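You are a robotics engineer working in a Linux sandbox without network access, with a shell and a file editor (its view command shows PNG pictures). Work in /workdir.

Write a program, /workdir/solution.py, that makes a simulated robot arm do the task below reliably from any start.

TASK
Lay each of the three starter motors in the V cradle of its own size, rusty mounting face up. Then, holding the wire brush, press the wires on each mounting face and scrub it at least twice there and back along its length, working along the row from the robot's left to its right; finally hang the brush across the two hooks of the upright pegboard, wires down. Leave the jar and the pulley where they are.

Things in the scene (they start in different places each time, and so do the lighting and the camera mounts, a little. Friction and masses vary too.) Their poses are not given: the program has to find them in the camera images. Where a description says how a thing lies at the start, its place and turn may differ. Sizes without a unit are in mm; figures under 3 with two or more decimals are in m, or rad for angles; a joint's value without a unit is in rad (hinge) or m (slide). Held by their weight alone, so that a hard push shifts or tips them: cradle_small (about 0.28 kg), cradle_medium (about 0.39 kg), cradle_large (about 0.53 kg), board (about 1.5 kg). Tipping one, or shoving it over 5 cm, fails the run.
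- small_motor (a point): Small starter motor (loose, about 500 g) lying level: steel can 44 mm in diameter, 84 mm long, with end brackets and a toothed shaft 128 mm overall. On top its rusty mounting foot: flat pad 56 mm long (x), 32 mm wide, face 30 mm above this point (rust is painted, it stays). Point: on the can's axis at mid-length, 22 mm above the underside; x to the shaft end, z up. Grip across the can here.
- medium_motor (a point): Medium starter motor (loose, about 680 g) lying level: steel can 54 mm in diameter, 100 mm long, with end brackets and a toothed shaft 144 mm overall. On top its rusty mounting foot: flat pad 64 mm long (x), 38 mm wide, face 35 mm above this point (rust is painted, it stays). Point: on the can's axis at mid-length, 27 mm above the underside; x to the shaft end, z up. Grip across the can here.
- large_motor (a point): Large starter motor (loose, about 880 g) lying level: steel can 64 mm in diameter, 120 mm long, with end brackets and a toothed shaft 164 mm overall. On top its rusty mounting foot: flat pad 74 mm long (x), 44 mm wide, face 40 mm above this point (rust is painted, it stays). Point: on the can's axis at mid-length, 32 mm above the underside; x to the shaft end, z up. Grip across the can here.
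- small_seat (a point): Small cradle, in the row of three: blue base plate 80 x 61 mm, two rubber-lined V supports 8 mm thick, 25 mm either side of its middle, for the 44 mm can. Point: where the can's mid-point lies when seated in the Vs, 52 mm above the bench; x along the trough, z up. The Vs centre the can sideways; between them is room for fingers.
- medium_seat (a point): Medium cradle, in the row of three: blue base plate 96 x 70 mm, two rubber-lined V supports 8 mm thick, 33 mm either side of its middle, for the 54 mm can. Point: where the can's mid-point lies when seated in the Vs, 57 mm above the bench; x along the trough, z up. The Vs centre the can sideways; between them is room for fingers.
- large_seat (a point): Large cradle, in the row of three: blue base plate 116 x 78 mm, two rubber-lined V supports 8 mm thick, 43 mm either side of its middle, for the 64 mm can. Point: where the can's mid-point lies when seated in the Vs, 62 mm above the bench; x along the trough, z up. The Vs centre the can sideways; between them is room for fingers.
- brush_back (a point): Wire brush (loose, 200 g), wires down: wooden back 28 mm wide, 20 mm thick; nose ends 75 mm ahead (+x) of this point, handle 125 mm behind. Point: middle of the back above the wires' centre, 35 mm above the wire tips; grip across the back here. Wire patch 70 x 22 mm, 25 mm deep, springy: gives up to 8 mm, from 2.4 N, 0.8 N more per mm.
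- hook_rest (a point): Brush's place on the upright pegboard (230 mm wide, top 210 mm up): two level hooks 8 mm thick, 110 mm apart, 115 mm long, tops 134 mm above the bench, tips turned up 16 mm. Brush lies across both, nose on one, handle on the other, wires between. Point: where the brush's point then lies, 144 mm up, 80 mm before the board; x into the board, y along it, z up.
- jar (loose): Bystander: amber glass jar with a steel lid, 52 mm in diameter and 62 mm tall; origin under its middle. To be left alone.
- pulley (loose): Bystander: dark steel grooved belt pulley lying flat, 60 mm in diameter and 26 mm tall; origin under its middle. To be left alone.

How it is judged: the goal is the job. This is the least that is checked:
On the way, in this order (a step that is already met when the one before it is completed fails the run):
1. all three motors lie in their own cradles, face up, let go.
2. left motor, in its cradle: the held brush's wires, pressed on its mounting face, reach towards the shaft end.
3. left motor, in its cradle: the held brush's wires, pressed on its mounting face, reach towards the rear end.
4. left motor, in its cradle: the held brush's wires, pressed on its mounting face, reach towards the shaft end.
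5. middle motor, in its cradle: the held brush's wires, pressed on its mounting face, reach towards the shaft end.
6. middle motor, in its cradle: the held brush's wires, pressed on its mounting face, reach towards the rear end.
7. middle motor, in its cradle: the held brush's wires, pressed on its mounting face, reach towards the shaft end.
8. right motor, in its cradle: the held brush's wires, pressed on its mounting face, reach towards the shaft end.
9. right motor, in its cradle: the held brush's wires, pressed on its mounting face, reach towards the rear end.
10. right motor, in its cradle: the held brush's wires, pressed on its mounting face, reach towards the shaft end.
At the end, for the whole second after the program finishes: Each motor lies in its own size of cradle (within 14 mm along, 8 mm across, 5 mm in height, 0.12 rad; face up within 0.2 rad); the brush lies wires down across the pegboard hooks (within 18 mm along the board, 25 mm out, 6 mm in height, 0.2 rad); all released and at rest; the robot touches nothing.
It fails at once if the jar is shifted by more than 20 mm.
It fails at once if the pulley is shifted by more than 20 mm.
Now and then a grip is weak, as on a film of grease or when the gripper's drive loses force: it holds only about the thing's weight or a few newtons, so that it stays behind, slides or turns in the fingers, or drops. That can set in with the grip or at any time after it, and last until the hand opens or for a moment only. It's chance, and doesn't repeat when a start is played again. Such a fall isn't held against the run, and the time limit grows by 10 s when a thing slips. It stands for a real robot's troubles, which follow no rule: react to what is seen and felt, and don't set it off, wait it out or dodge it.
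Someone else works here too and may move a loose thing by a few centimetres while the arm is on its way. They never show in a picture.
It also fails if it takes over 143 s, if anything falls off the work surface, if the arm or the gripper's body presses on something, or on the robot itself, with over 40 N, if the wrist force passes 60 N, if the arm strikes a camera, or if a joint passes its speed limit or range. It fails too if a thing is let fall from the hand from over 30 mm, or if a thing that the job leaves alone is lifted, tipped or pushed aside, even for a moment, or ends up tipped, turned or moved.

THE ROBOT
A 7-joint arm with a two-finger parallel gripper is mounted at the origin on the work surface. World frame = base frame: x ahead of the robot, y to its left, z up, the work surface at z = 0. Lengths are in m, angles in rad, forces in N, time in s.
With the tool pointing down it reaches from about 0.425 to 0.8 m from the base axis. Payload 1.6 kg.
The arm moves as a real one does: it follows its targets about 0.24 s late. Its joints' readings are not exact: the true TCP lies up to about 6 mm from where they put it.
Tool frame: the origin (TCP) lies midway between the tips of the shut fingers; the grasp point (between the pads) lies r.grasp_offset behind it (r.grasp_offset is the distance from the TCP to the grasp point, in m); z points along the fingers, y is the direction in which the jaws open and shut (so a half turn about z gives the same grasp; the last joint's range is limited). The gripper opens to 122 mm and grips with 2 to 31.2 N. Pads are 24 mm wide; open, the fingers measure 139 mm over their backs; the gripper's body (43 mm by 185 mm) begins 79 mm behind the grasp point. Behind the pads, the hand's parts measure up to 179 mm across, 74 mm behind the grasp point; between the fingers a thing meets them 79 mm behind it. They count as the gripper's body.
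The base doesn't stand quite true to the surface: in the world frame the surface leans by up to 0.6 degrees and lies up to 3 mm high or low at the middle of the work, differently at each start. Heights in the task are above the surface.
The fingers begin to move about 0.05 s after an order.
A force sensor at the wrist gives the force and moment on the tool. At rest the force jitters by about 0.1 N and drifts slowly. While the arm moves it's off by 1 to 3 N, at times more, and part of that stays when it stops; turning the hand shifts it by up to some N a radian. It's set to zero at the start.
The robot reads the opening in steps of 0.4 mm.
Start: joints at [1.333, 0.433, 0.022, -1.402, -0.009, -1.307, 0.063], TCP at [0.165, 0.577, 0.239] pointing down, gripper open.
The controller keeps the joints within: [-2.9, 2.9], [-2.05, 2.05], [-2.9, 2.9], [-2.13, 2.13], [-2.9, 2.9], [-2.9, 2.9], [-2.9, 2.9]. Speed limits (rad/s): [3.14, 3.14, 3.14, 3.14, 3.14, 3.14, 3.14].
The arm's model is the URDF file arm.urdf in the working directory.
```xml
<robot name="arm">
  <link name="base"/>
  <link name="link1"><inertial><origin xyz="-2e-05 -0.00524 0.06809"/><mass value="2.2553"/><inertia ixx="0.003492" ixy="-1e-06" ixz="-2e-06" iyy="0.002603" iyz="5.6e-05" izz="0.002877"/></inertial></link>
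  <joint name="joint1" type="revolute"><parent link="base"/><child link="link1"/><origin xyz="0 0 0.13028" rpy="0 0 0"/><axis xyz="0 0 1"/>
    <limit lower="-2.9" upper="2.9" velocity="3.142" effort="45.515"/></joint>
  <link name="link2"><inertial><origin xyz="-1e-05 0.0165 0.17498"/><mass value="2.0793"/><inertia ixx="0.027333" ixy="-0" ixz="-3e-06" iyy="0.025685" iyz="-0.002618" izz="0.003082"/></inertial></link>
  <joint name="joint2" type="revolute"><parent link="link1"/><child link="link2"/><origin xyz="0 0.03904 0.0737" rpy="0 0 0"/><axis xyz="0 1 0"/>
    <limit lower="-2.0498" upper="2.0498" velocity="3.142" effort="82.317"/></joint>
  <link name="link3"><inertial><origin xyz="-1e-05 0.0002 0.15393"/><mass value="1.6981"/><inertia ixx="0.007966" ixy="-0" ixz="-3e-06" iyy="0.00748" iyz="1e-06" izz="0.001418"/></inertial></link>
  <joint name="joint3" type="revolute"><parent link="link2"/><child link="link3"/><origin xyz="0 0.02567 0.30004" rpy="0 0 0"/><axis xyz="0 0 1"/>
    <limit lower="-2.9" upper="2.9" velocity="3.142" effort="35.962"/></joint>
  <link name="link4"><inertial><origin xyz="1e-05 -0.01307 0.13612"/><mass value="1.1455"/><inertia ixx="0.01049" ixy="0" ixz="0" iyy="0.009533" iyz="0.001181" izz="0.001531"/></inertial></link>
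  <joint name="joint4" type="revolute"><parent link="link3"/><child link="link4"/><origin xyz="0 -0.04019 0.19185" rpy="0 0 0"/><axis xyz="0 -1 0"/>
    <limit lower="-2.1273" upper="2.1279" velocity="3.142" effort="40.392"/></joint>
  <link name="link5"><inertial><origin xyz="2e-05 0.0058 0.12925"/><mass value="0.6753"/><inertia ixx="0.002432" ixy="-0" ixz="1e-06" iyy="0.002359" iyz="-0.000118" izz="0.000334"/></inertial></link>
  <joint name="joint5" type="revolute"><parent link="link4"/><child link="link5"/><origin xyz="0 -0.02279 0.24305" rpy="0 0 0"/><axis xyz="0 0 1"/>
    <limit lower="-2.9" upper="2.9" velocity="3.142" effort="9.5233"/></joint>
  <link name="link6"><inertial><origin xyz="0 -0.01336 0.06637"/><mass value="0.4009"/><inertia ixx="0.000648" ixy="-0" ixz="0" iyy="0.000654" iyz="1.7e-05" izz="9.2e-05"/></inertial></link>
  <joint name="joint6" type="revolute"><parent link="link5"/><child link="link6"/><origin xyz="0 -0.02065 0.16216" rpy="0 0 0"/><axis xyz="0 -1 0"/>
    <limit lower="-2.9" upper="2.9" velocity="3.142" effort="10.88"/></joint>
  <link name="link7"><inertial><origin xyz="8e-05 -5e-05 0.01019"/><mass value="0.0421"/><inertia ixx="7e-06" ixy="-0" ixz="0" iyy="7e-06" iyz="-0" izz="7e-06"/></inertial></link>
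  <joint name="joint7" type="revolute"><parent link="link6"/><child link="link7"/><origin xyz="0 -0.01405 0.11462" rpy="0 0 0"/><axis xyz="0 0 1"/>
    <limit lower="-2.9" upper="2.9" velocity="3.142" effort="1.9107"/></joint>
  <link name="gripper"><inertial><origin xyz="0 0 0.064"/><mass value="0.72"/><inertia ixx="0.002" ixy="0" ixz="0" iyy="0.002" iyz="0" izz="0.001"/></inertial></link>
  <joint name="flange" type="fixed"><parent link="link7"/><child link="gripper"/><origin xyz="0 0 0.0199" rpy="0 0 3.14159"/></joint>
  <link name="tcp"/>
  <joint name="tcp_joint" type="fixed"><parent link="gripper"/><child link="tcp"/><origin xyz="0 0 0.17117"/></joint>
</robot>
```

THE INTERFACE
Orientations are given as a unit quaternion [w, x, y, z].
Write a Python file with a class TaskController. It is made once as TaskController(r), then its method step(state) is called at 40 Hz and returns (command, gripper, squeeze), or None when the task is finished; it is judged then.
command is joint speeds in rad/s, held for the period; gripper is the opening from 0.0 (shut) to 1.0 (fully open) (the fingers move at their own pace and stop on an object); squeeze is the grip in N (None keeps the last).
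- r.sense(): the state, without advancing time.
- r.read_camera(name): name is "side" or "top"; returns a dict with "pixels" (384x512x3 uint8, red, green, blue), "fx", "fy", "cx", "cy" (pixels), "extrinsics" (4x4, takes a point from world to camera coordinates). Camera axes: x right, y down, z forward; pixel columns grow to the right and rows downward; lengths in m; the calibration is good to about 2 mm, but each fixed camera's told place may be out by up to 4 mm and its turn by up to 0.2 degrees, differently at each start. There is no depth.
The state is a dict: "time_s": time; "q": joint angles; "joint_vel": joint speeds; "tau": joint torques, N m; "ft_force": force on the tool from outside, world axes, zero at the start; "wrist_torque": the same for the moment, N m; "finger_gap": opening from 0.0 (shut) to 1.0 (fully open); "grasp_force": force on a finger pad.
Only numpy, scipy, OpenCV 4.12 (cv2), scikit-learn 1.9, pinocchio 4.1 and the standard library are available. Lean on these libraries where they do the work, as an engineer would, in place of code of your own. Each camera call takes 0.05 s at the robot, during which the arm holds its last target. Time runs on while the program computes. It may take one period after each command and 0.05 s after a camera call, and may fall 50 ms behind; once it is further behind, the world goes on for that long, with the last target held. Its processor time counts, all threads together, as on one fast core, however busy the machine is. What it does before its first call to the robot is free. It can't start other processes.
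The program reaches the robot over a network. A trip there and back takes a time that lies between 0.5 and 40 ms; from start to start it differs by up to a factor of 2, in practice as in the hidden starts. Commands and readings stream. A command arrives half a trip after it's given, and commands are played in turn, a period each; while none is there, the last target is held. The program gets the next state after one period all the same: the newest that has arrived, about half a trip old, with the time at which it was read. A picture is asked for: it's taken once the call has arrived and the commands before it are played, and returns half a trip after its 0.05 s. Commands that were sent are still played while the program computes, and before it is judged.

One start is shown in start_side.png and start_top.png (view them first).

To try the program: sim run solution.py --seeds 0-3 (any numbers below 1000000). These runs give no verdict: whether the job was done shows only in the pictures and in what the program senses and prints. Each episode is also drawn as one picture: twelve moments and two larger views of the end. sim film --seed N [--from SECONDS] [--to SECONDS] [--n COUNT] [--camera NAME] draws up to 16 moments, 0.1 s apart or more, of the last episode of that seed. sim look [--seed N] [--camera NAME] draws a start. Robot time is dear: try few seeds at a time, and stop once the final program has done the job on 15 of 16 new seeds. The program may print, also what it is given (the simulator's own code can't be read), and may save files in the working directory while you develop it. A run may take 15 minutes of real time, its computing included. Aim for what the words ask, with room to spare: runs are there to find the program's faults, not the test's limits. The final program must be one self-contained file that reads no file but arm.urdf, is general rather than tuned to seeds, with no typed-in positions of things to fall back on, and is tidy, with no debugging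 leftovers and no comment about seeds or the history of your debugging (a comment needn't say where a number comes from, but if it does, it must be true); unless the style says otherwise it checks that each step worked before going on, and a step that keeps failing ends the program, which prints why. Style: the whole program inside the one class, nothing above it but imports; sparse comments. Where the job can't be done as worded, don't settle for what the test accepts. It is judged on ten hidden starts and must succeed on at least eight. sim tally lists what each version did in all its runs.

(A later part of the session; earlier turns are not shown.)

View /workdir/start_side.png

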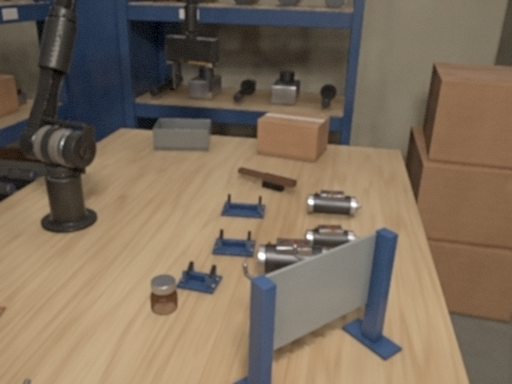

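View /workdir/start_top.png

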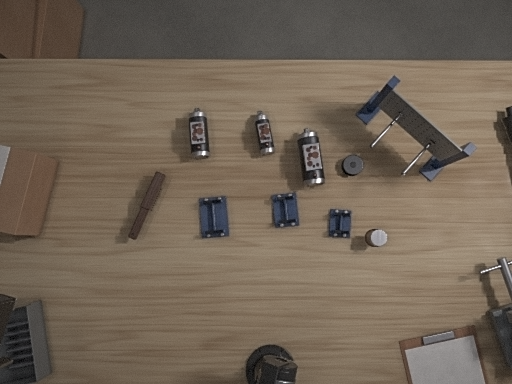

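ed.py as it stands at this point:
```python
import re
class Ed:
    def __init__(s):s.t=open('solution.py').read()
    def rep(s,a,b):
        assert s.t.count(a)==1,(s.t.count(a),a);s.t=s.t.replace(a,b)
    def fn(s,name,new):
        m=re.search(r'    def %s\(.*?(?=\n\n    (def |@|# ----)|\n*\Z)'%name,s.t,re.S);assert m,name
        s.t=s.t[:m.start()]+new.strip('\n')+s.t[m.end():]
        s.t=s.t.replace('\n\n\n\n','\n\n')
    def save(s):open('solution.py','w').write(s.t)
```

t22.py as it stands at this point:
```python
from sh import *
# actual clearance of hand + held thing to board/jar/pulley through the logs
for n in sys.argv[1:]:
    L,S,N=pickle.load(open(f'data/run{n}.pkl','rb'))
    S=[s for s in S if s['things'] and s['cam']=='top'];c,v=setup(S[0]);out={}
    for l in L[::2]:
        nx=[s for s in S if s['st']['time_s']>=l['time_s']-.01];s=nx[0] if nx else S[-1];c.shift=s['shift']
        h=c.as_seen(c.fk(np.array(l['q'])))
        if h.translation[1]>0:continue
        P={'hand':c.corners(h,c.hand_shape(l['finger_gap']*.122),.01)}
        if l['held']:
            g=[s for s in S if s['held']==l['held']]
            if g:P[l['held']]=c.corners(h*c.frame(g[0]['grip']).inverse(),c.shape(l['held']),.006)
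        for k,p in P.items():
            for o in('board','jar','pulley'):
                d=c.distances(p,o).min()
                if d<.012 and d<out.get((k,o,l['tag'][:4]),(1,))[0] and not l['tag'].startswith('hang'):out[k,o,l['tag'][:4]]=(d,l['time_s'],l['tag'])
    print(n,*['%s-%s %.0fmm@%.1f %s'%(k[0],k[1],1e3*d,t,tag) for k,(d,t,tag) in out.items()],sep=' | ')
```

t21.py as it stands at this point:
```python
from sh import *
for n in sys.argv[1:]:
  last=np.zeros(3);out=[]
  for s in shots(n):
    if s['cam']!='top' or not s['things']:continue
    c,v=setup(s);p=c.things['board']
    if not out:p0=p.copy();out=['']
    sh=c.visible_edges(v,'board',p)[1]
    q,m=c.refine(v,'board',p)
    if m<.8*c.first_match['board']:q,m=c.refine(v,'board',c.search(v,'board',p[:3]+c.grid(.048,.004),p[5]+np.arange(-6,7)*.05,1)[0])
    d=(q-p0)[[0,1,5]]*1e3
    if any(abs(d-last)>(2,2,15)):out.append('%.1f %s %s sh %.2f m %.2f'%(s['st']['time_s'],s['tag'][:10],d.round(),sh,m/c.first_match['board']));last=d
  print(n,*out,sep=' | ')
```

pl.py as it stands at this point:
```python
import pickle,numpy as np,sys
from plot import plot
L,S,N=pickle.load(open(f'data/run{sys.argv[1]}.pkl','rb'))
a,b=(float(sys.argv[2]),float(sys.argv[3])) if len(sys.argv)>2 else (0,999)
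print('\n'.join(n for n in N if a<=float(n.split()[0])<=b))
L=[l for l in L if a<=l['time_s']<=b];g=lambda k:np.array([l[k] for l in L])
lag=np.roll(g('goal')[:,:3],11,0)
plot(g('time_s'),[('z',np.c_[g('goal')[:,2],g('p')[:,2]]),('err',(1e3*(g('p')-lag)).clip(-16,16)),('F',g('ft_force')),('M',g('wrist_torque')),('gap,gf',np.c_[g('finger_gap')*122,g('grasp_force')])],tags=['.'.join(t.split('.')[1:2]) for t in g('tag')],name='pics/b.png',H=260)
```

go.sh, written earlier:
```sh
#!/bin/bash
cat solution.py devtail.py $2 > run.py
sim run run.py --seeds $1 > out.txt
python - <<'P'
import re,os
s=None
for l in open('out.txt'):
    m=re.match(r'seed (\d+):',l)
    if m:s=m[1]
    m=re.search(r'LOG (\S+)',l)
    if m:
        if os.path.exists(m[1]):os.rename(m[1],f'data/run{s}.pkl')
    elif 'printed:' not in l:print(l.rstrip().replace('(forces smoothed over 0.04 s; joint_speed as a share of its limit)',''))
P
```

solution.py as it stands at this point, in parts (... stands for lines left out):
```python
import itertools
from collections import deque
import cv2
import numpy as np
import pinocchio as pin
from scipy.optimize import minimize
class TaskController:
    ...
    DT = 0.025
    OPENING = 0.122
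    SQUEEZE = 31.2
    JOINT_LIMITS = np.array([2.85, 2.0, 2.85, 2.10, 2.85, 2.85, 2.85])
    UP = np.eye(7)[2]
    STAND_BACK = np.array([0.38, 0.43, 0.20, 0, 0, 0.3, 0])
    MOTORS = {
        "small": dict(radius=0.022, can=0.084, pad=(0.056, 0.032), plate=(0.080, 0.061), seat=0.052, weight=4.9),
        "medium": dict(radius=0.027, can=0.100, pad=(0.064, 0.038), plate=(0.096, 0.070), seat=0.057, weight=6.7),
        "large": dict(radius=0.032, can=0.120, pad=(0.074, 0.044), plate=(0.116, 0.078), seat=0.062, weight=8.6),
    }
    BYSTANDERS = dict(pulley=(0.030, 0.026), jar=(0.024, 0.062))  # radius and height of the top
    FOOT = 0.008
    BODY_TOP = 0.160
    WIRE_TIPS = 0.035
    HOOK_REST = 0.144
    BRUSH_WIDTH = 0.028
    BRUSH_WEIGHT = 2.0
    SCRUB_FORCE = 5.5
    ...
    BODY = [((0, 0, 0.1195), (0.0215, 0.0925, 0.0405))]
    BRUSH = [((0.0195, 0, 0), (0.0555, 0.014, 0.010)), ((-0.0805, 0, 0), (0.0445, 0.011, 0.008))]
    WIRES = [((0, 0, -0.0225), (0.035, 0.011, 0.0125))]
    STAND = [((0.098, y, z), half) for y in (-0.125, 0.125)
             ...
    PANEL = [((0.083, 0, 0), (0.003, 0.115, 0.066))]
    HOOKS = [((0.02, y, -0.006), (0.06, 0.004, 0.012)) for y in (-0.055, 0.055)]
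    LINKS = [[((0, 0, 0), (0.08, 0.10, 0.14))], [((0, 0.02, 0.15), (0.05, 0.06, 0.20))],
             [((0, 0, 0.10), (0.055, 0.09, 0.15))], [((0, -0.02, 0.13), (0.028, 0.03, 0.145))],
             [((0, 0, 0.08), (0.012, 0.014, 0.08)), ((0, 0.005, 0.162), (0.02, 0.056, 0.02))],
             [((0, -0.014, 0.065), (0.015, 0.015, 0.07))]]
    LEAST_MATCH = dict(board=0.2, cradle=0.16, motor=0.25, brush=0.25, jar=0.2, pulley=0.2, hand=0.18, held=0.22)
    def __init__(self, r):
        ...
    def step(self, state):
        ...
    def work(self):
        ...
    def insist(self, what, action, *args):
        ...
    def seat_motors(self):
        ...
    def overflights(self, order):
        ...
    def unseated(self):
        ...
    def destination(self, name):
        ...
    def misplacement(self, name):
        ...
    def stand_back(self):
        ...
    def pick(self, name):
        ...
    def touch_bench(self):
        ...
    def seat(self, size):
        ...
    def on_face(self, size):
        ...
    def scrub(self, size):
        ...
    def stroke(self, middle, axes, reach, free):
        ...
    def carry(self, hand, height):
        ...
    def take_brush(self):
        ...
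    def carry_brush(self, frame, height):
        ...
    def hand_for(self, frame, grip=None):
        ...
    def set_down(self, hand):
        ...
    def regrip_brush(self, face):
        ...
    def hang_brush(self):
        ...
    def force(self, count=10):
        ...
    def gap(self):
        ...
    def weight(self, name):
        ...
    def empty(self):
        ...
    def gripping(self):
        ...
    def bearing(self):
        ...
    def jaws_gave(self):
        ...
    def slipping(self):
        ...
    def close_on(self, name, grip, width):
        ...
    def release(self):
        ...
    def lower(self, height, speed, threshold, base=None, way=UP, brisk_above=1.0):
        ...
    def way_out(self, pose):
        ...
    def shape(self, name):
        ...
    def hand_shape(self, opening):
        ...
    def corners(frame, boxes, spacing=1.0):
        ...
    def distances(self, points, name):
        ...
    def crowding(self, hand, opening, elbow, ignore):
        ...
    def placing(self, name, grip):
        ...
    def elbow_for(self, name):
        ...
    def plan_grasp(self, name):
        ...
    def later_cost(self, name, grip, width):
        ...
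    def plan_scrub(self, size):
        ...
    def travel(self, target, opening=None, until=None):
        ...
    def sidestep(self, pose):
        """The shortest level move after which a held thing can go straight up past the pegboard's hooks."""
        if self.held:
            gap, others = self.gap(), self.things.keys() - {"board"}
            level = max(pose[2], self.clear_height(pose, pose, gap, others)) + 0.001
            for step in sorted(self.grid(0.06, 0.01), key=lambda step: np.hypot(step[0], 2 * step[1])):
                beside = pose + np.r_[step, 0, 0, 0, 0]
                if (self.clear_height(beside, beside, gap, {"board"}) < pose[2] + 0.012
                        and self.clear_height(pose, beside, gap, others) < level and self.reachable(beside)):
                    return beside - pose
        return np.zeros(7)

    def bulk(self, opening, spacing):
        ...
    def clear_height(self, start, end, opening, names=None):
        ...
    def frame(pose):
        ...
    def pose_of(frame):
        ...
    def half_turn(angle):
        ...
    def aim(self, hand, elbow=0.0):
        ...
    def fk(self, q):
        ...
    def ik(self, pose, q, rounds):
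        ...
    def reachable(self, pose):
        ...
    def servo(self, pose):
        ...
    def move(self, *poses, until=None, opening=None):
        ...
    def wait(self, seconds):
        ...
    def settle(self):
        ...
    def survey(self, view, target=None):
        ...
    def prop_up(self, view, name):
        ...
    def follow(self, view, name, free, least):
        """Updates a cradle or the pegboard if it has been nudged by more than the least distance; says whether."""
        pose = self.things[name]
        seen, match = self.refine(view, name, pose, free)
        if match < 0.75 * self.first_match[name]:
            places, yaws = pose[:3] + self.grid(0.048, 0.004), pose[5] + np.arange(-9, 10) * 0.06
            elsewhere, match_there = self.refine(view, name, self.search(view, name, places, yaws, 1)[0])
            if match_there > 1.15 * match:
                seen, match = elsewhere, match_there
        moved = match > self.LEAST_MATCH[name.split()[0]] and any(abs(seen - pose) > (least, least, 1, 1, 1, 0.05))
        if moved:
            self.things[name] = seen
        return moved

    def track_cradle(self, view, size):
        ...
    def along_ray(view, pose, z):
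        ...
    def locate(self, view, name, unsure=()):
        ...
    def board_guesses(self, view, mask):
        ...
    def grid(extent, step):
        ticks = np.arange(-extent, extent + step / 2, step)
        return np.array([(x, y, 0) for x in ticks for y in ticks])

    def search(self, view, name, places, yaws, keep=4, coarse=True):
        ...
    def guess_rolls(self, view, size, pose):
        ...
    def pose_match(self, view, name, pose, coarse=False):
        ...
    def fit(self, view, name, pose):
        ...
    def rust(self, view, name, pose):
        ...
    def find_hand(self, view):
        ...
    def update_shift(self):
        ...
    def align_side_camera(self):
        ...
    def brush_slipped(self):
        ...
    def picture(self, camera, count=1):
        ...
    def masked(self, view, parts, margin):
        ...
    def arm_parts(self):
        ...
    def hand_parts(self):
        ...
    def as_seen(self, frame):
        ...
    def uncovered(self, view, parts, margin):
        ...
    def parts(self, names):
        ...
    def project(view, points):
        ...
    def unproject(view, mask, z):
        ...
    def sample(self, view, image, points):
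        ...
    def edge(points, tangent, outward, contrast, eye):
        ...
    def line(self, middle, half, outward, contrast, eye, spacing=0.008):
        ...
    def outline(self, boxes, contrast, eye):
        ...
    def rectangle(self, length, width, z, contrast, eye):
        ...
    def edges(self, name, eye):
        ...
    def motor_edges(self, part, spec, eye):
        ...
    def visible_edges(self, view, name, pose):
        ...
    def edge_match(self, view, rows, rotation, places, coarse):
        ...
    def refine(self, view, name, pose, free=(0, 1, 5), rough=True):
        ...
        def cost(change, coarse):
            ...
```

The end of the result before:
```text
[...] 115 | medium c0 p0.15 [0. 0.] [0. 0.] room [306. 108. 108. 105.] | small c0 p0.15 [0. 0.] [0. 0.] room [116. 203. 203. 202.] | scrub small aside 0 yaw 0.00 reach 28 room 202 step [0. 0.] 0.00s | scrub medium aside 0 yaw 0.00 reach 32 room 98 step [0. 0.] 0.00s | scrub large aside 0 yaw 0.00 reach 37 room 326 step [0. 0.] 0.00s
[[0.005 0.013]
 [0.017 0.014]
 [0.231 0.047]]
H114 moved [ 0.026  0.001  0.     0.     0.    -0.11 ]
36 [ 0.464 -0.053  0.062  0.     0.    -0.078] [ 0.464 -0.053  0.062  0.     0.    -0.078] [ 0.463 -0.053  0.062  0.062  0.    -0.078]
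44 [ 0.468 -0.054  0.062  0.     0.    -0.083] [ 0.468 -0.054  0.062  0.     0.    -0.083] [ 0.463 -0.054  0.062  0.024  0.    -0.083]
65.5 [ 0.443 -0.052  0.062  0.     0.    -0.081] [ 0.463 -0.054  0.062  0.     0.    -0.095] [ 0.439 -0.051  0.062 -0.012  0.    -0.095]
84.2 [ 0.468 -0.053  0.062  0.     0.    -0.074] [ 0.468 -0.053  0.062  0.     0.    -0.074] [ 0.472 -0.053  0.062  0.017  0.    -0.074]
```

```bash
cd /workdir && python - <<'E'
from ed import Ed
e=Ed()
e.rep('''        ticks = np.arange(-extent, extent + step / 2, step)
''','''        ticks = step * np.arange(-round(extent / step), round(extent / step) + 1)
''')
e.save()
E
grep -n "self.grid(" solution.py | cut -c1-130; awk 'length>120{print FNR": "length}' solution.py; OMP_NUM_THREADS=1 python t25.py
```

```text
553:            for step in sorted(self.grid(0.06, 0.01), key=lambda step: np.hypot(step[0], 2 * step[1])):
711:            places, yaws = pose[:3] + self.grid(0.048, 0.004), pose[5] + np.arange(-9, 10) * 0.06
853:        points = self.grid(0.5, 0.0625) * np.r_[np.subtract(spec["pad"], 0.008), 0] + (0, 0, spec["radius"] + self.FOOT)
864:            places = expected[:3] + self.grid(0.006 if len(self.sightings) > 2 else 0.015, 0.0015)
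885:        shifts, matches = self.grid(0.014, 0.001)[:, (0, 2, 1)], 0
897:        slides = self.grid(0.036, 0.004)[:, (0, 2, 1)] * (1, 1, 0.6) @ hand.rotation.T
20 | medium c2 p0.05 [10.  0.] [0. 0.] room [24. 35. 35. 23.]
23 | large c1 p-0.15 [0. 0.] [-10.  20.] room [204.  17.   2.  19.] | scrub large aside 4 yaw 0.00 reach 37 room 12 step [0. 0.] 0.02s
35 | medium c2 p0.45 [ 0. 10.] [0. 0.] room [ 21. 243. 243. 239.]
38 | medium c2 p0.05 [10.  0.] [0. 0.] room [23. 37. 37. 25.]
46 | medium c0 p0.05 [-10.   0.] [0. 0.] room [22. 81. 81. 80.]
55 | small c10 p0.30 [10.  0.] [0. 0.] room [19. 28. 28. 25.]
57 | medium c5 p0.15 [0. 0.] [-50. -10.] room [184.  21.  12.  12.] | scrub medium aside 8 yaw 0.45 reach 22 room 8 step [0. 0.] 0.18s
67 | small c21 p0.05 [-30.  10.] [0. 0.] room [ 22. 204. 204. 202.]
70 | medium c2 p0.05 [ 0. 10.] [0. 0.] room [ 26. 317. 317. 316.]
78 | large c1 p0.05 [-10.   0.] [0. 0.] room [ 18. 319. 319. 318.]
107 | medium c1 p0.05 [ 0. 10.] [0. 0.] room [ 26. 165. 165. 163.]
114 | large c1 p-0.15 [0. 0.] [-20. -10.] room [366.  16.  12.  18.] | scrub large aside 0 yaw 0.60 reach 37 room 16 step [0. 0.] 0.03s
[[0.005 0.013]
 [0.017 0.014]
 [0.232 0.048]]
H114 moved [ 0.026  0.001  0.     0.     0.    -0.11 ]
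```

```bash
cd /workdir && ./go.sh 23,57,67,114; for i in 23 57 67 114; do cp data/run$i.pkl data/runI$i.pkl; done; export OMP_NUM_THREADS=1; python t22.py I23 I57 I67 I114; python t21.py I23 I57 I67 I114
```

```text
seed 23: ran (90.92 s, 5.19 s of it while the program computed)
  peaks : {'wrist_N': 10.15, 'joint_speed': 0.57}; upsets: ['starter_small was moved 27 mm at 3.7 s']
    Done: motors seated and scrubbed, brush on its hooks.
    motor large [ 1.29  -0.     0.     0.021  0.     0.   ]
    motor medium [ 0.537 -0.     0.     0.004  0.     0.   ]
    motor small [-0.323 -0.     0.     0.022  0.     0.   ]
    brush [ 1.65   2.737  0.     0.    -0.     0.011]
seed 57: ran (92.34 s, 4.5 s of it while the program computed)
  peaks : {'wrist_N': 8.54, 'joint_speed': 0.6}
    Done: motors seated and scrubbed, brush on its hooks.
    motor large [-0.185  0.     0.    -0.008  0.     0.   ]
    motor medium [ 2.317 -0.     0.     0.085 -0.     0.   ]
    motor small [-0.626  0.     0.     0.018  0.     0.   ]
    brush [-0.892  4.689  0.     0.    -0.     0.022]
seed 67: ran (91.8 s, 4.7 s of it while the program computed)
  peaks : {'wrist_N': 10.19, 'joint_speed': 0.59}
    Done: motors seated and scrubbed, brush on its hooks.
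    motor large [ 1.681  0.     0.    -0.013 -0.     0.   ]
    motor medium [ 0.377 -0.     0.     0.038  0.     0.   ]
    motor small [-0.192  0.     0.     0.017  0.     0.   ]
    brush [ 0.739  4.521  0.     0.    -0.     0.008]
seed 114: ran (87.02 s, 3.71 s of it while the program computed)
  peaks : {'wrist_N': 9.66, 'joint_speed': 0.64}
    Done: motors seated and scrubbed, brush on its hooks.
    motor large [ 2.238  0.     0.    -0.05   0.     0.   ]
    motor medium [-2.275 -0.     0.    -0.058 -0.     0.   ]
    motor small [ 0.806  0.     0.    -0.068 -0.     0.   ]
    brush [ 2.337  3.163  0.     0.    -0.     0.015]
seed 23 drawn, picture: /workdir/pics/film_61_23.png
seed 57 drawn, picture: /workdir/pics/film_61_57.png
seed 67 drawn, picture: /workdir/pics/film_61_67.png
seed 114 drawn, picture: /workdir/pics/film_61_114.png
4 run
I23 | motor large-board 2mm@17.0 seat.set_down.lower
I57 | motor medium-pulley 6mm@18.9 seat.set_down.lower.wait | hand-board 9mm@19.6 seat.release.move | brush-board 5mm@77.6 scrub.stroke | hand-board 7mm@79.5 scrub.stroke
I67 | hand-board 1mm@36.8 pick.wait | hand-board 4mm@37.0 seat.carry.travel.move
I114 | motor large-board 10mm@38.2 seat.set_down.lower
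I23 |  | 83.7 hang_brush [-3.  0. 20.] sh 0.61 m 1.11
I57 |  | 33.3 pick.settl [-0.  2.  2.] sh 0.38 m 0.90 | 45.2 stand_back [ 0. -0.  0.] sh 1.00 m 0.97
I67 | 
I114 |
```

```bash
cd /workdir && python pl.py I67 31 41; cp pics/b.png pics/c.png; python pl.py I57 70 90 | tail -5
```

View /workdir/pics/c.png

View /workdir/pics/b.png

View /workdir/pics/film_61_57.png

```text
32.3 shift [-4.6 -1.4  5.2] pick.settle 0.32
32.3 locate motor small True [ 0.581 -0.13   0.022 -0.     0.    -0.074] moved 0.4
32.3 grasp motor small 21.2 [ 0.     0.     0.    -0.2   -0.049  0.01 ] [0.044 0.058] 0.21s
39.8 shift [-4.  -2.7  5.2] seat.carry.settle 0.29
74.8 shift [-3.1 -4.1  4.7] scrub.carry_brush.carry.settle 0.49
74.8 inhand False [-0.008  0.     0.002  0.     0.05   0.   ]
82.5 inhand False [-0.008  0.     0.002  0.     0.05   0.   ]
84.6 shift [-2.9 -4.1  4.7] hang_brush.carry_brush.carry.settle 0.46
84.6 inhand False [-0.008  0.     0.002  0.     0.05   0.   ]
```

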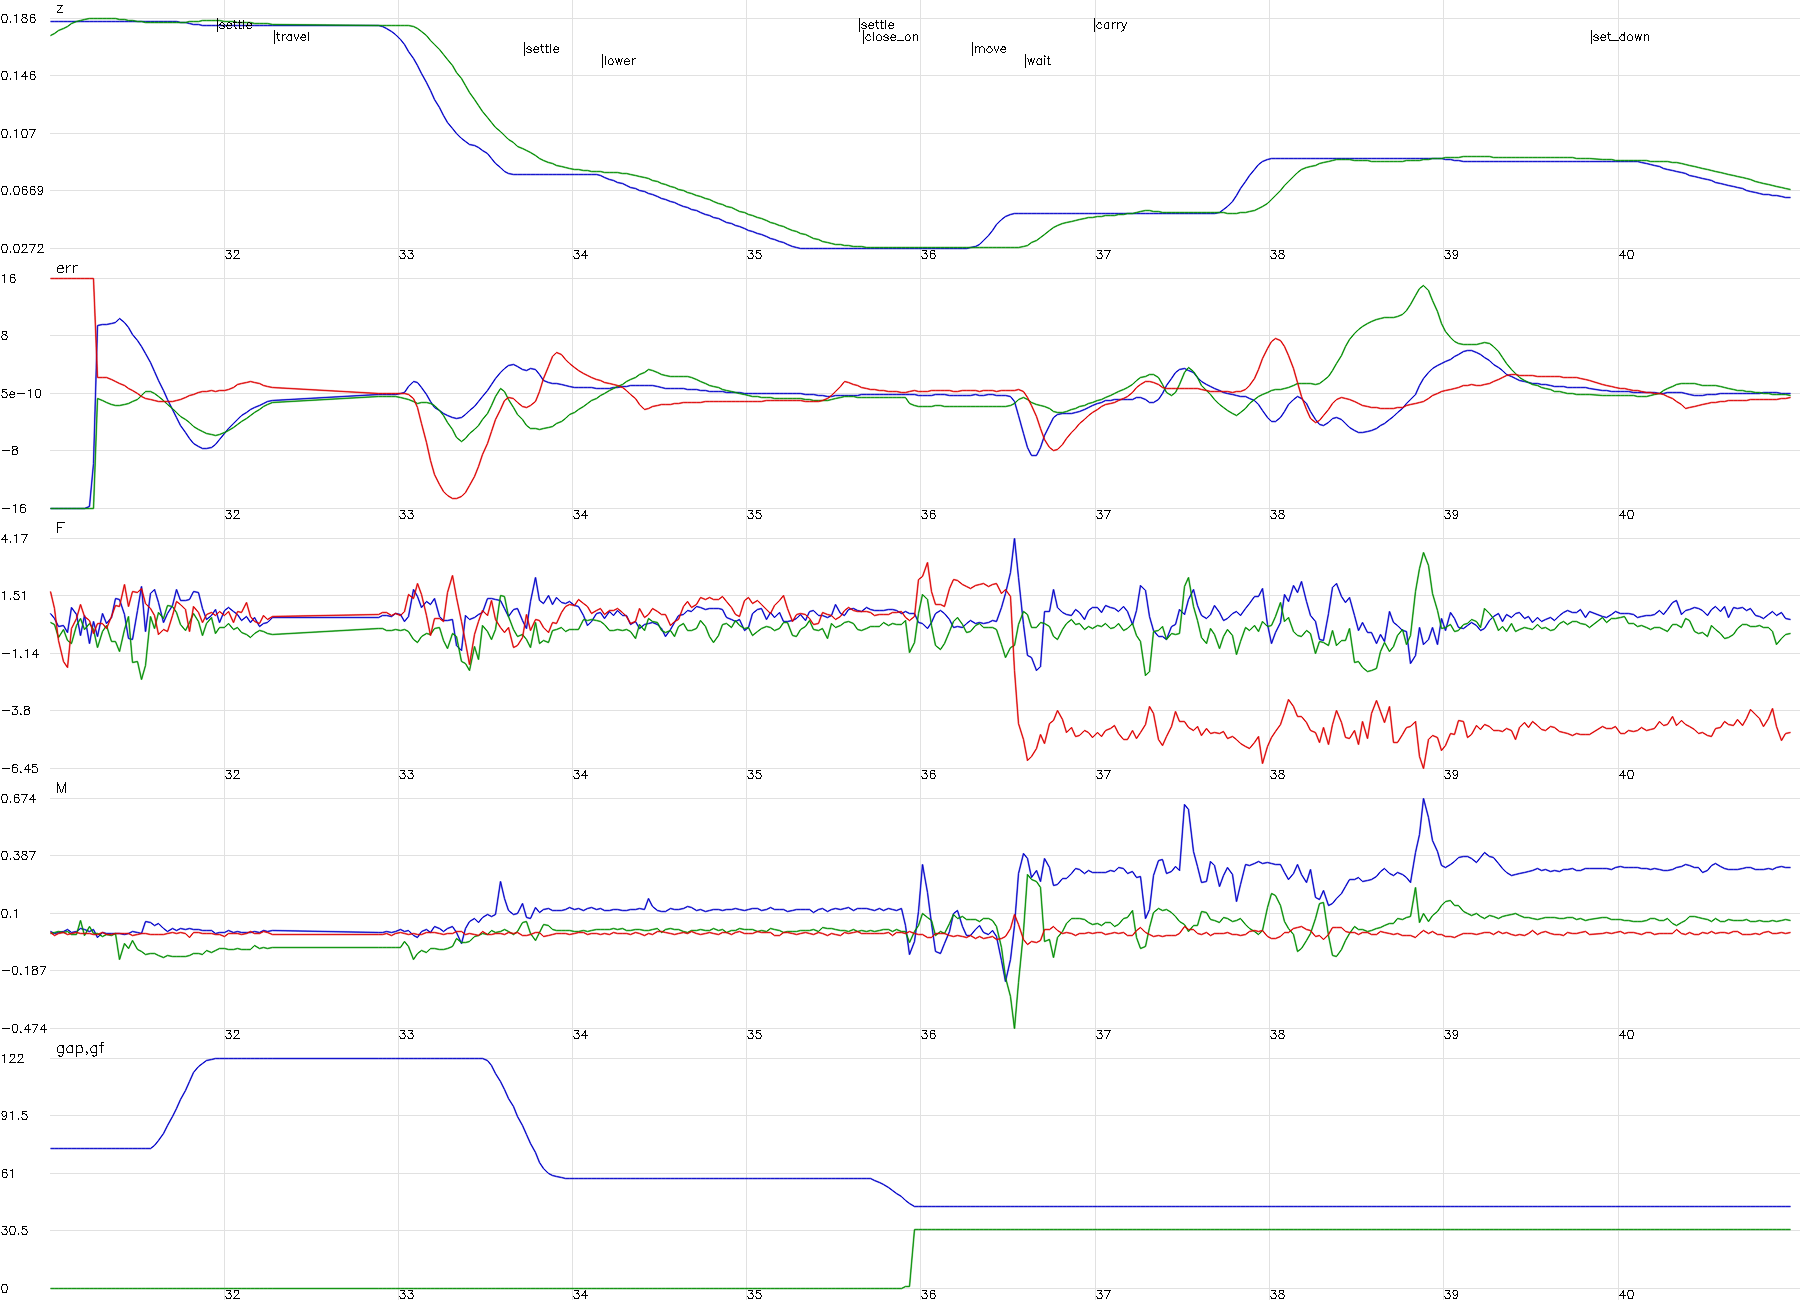

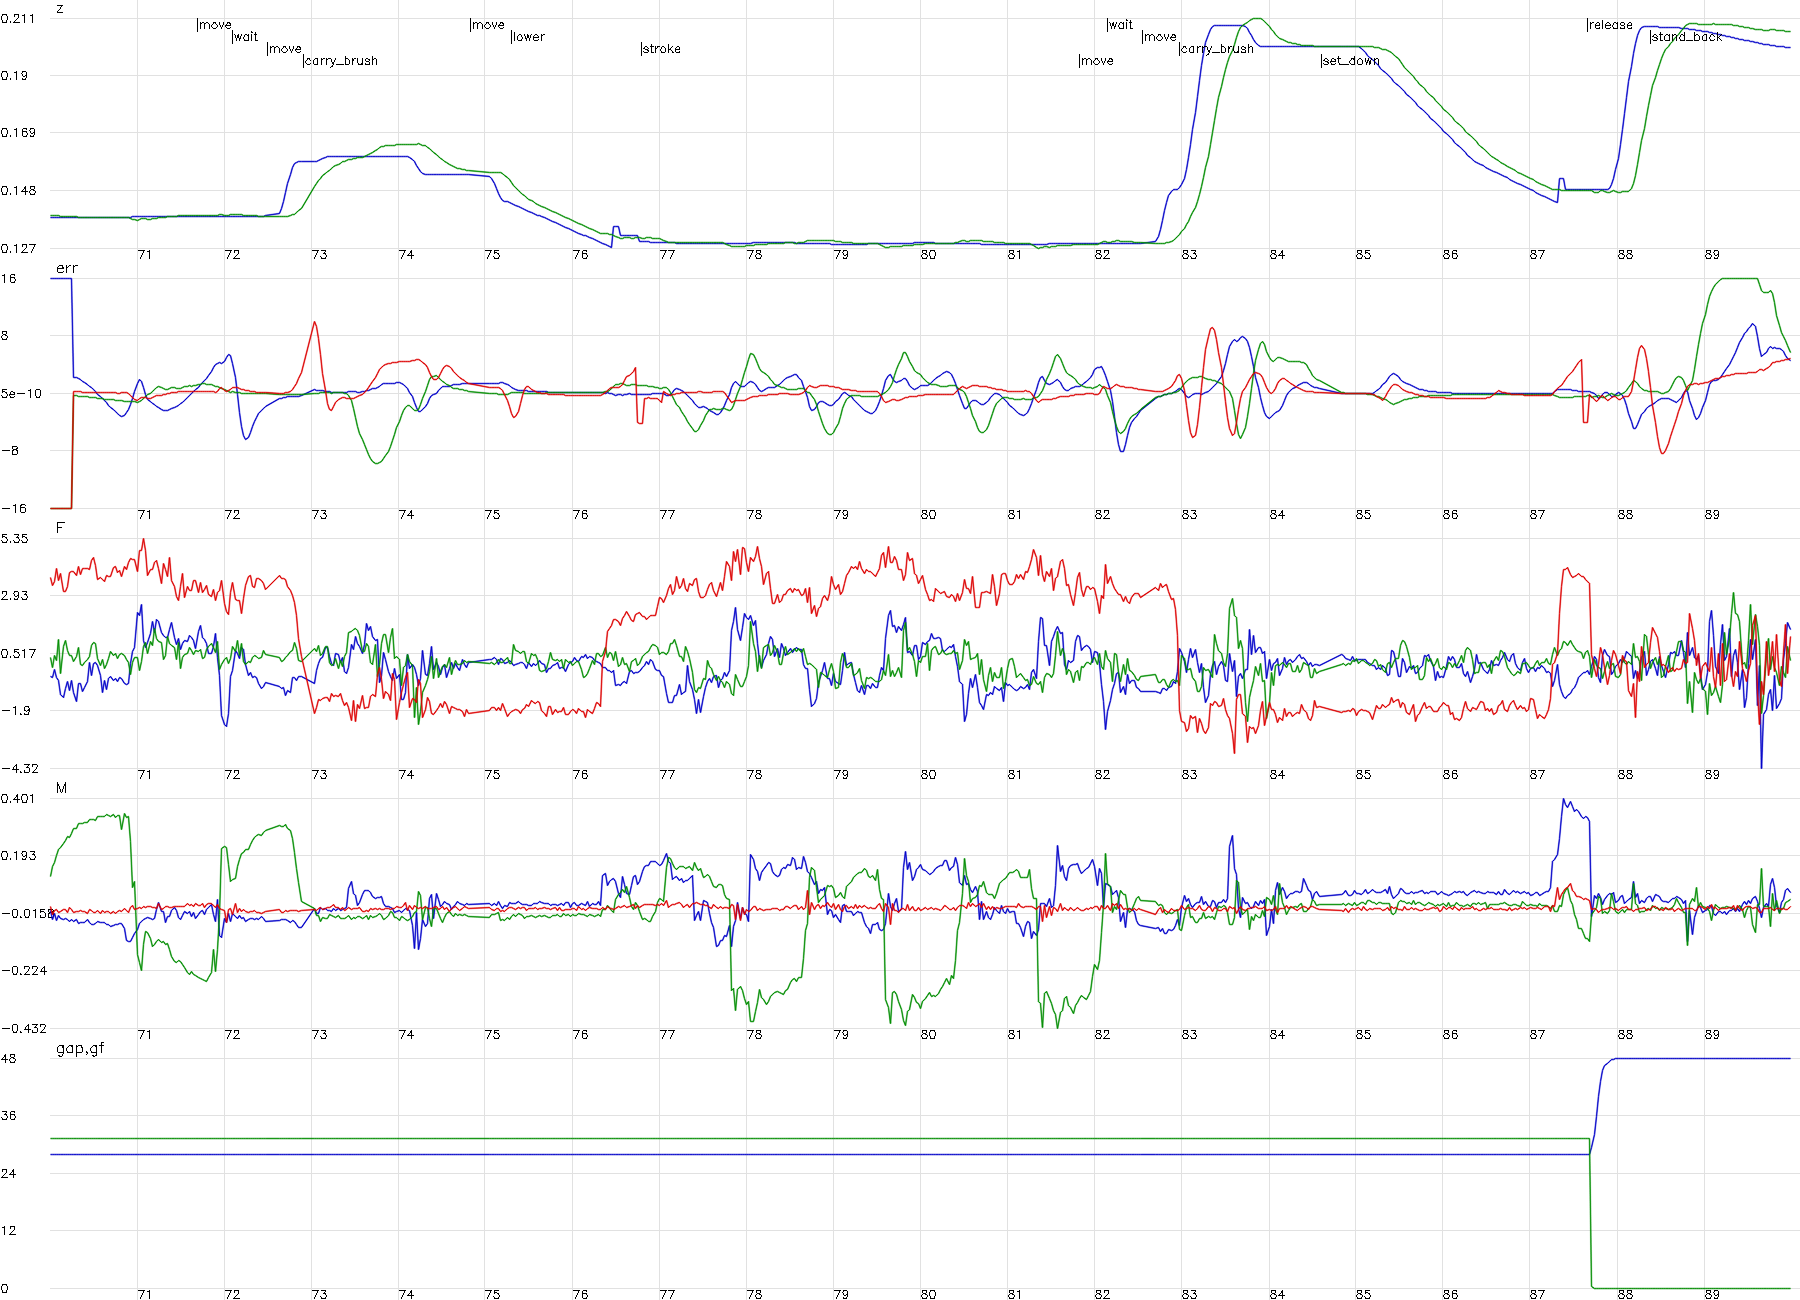

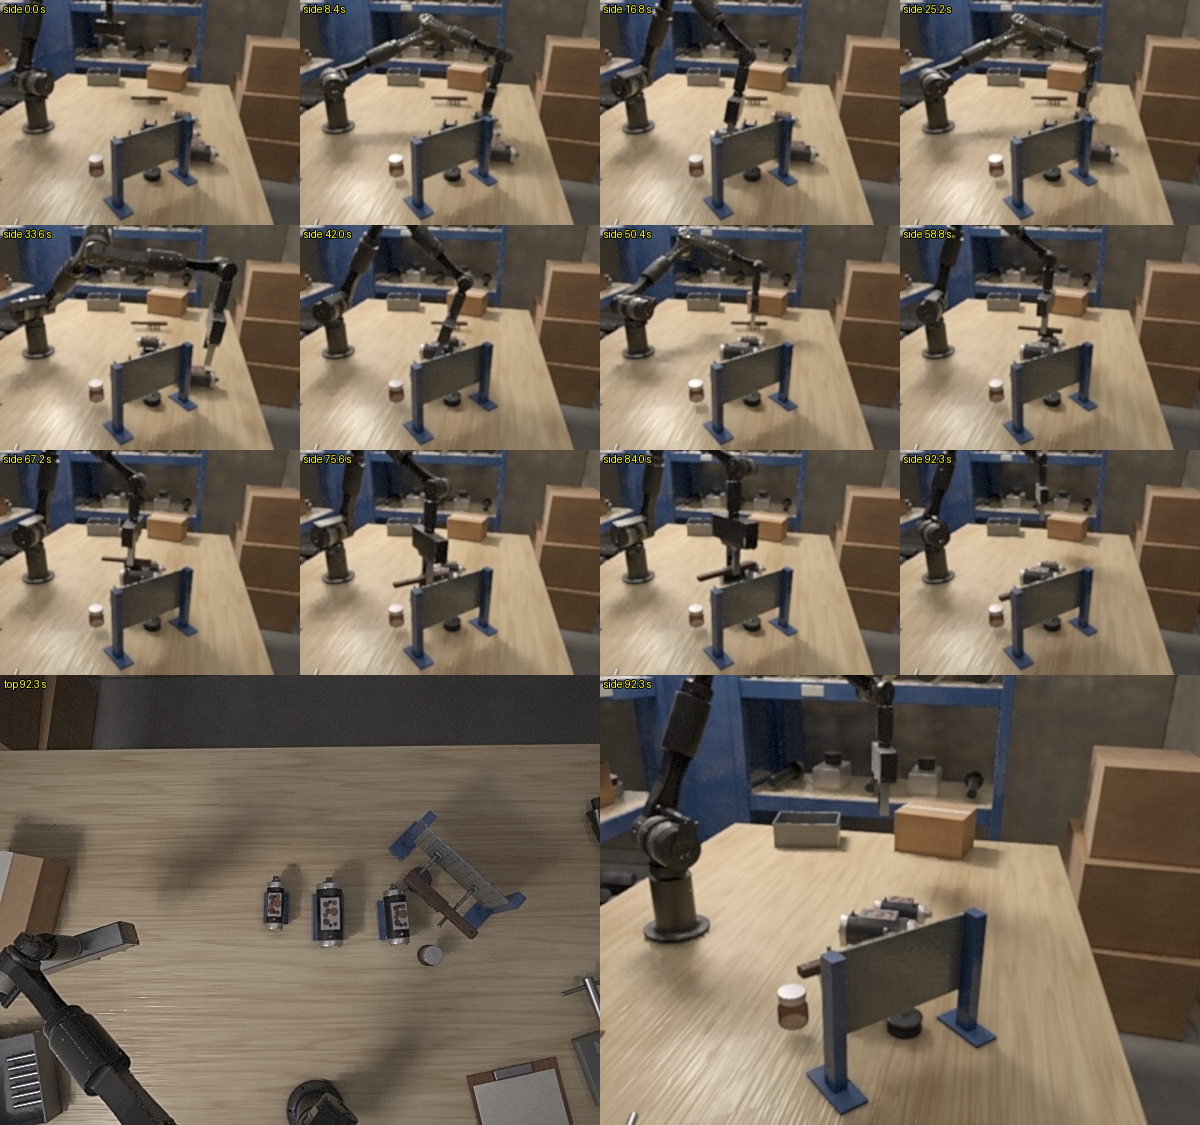

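```bash
cd /workdir && md5sum solution.py && ./go.sh 200-203; export OMP_NUM_THREADS=1; python t22.py 20{0..3}; python t21.py 20{0..3}
```

```text
8ee4efdebb74caa7384dd6f399a06bcf  solution.py
seed 200: ran (88.63 s, 3.81 s of it while the program computed)
  peaks : {'wrist_N': 11.1, 'joint_speed': 0.59}
    Done: motors seated and scrubbed, brush on its hooks.
    motor large [ 0.364  0.     0.     0.007 -0.     0.   ]
    motor medium [-1.557  0.     0.     0.015  0.     0.   ]
    motor small [-0.345  0.     0.    -0.031 -0.     0.   ]
    brush [ 1.936  2.809  0.     0.    -0.     0.011]
seed 201: ran (89.43 s, 3.93 s of it while the program computed)
  peaks : {'wrist_N': 10.4, 'joint_speed': 0.57}
    Done: motors seated and scrubbed, brush on its hooks.
    motor large [-0.802 -0.     0.    -0.024 -0.     0.   ]
    motor medium [ 0.48   0.     0.     0.114 -0.     0.   ]
    motor small [-0.565 -0.     0.    -0.008 -0.     0.   ]
    brush [ 1.     5.075  0.     0.    -0.     0.006]
seed 202: ran (89.04 s, 4.11 s of it while the program computed)
  peaks : {'wrist_N': 10.23, 'joint_speed': 0.53}
    Done: motors seated and scrubbed, brush on its hooks.
    motor large [ 0.617  0.     0.    -0.061 -0.     0.   ]
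    motor medium [-0.173 -0.     0.    -0.023  0.     0.   ]
    motor small [ 0.095  0.     0.    -0.074  0.     0.   ]
    brush [-2.695  3.352  0.     0.    -0.     0.013]
seed 203: ran (87.93 s, 4.55 s of it while the program computed)
  peaks : {'wrist_N': 10.13, 'joint_speed': 0.55}; upsets: ['starter_small was moved 23 mm at 18.0 s']
    Done: motors seated and scrubbed, brush on its hooks.
    motor large [-0.408 -0.     0.    -0.014  0.     0.   ]
    motor medium [-0.752 -0.     0.     0.014  0.     0.   ]
    motor small [-1.008 -0.     0.     0.025 -0.     0.   ]
    brush [ 1.584  3.25   0.     0.    -0.     0.019]
seed 200 drawn, picture: /workdir/pics/film_65_200.png
seed 201 drawn, picture: /workdir/pics/film_65_201.png
seed 202 drawn, picture: /workdir/pics/film_65_202.png
seed 203 drawn, picture: /workdir/pics/film_65_203.png
4 run
200
201
202
203
200 | 
201 |  | 81.4 hang_brush [  2.   0. -12.] sh 0.56 m 1.03 | 87.8 hang_brush [-0. -3. 18.] sh 1.00 m 0.94
202 |  | 81.3 hang_brush [-0. -2. 14.] sh 0.52 m 0.88
203 |  | 80.4 hang_brush [-0. -2. 12.] sh 0.60 m 0.99
```

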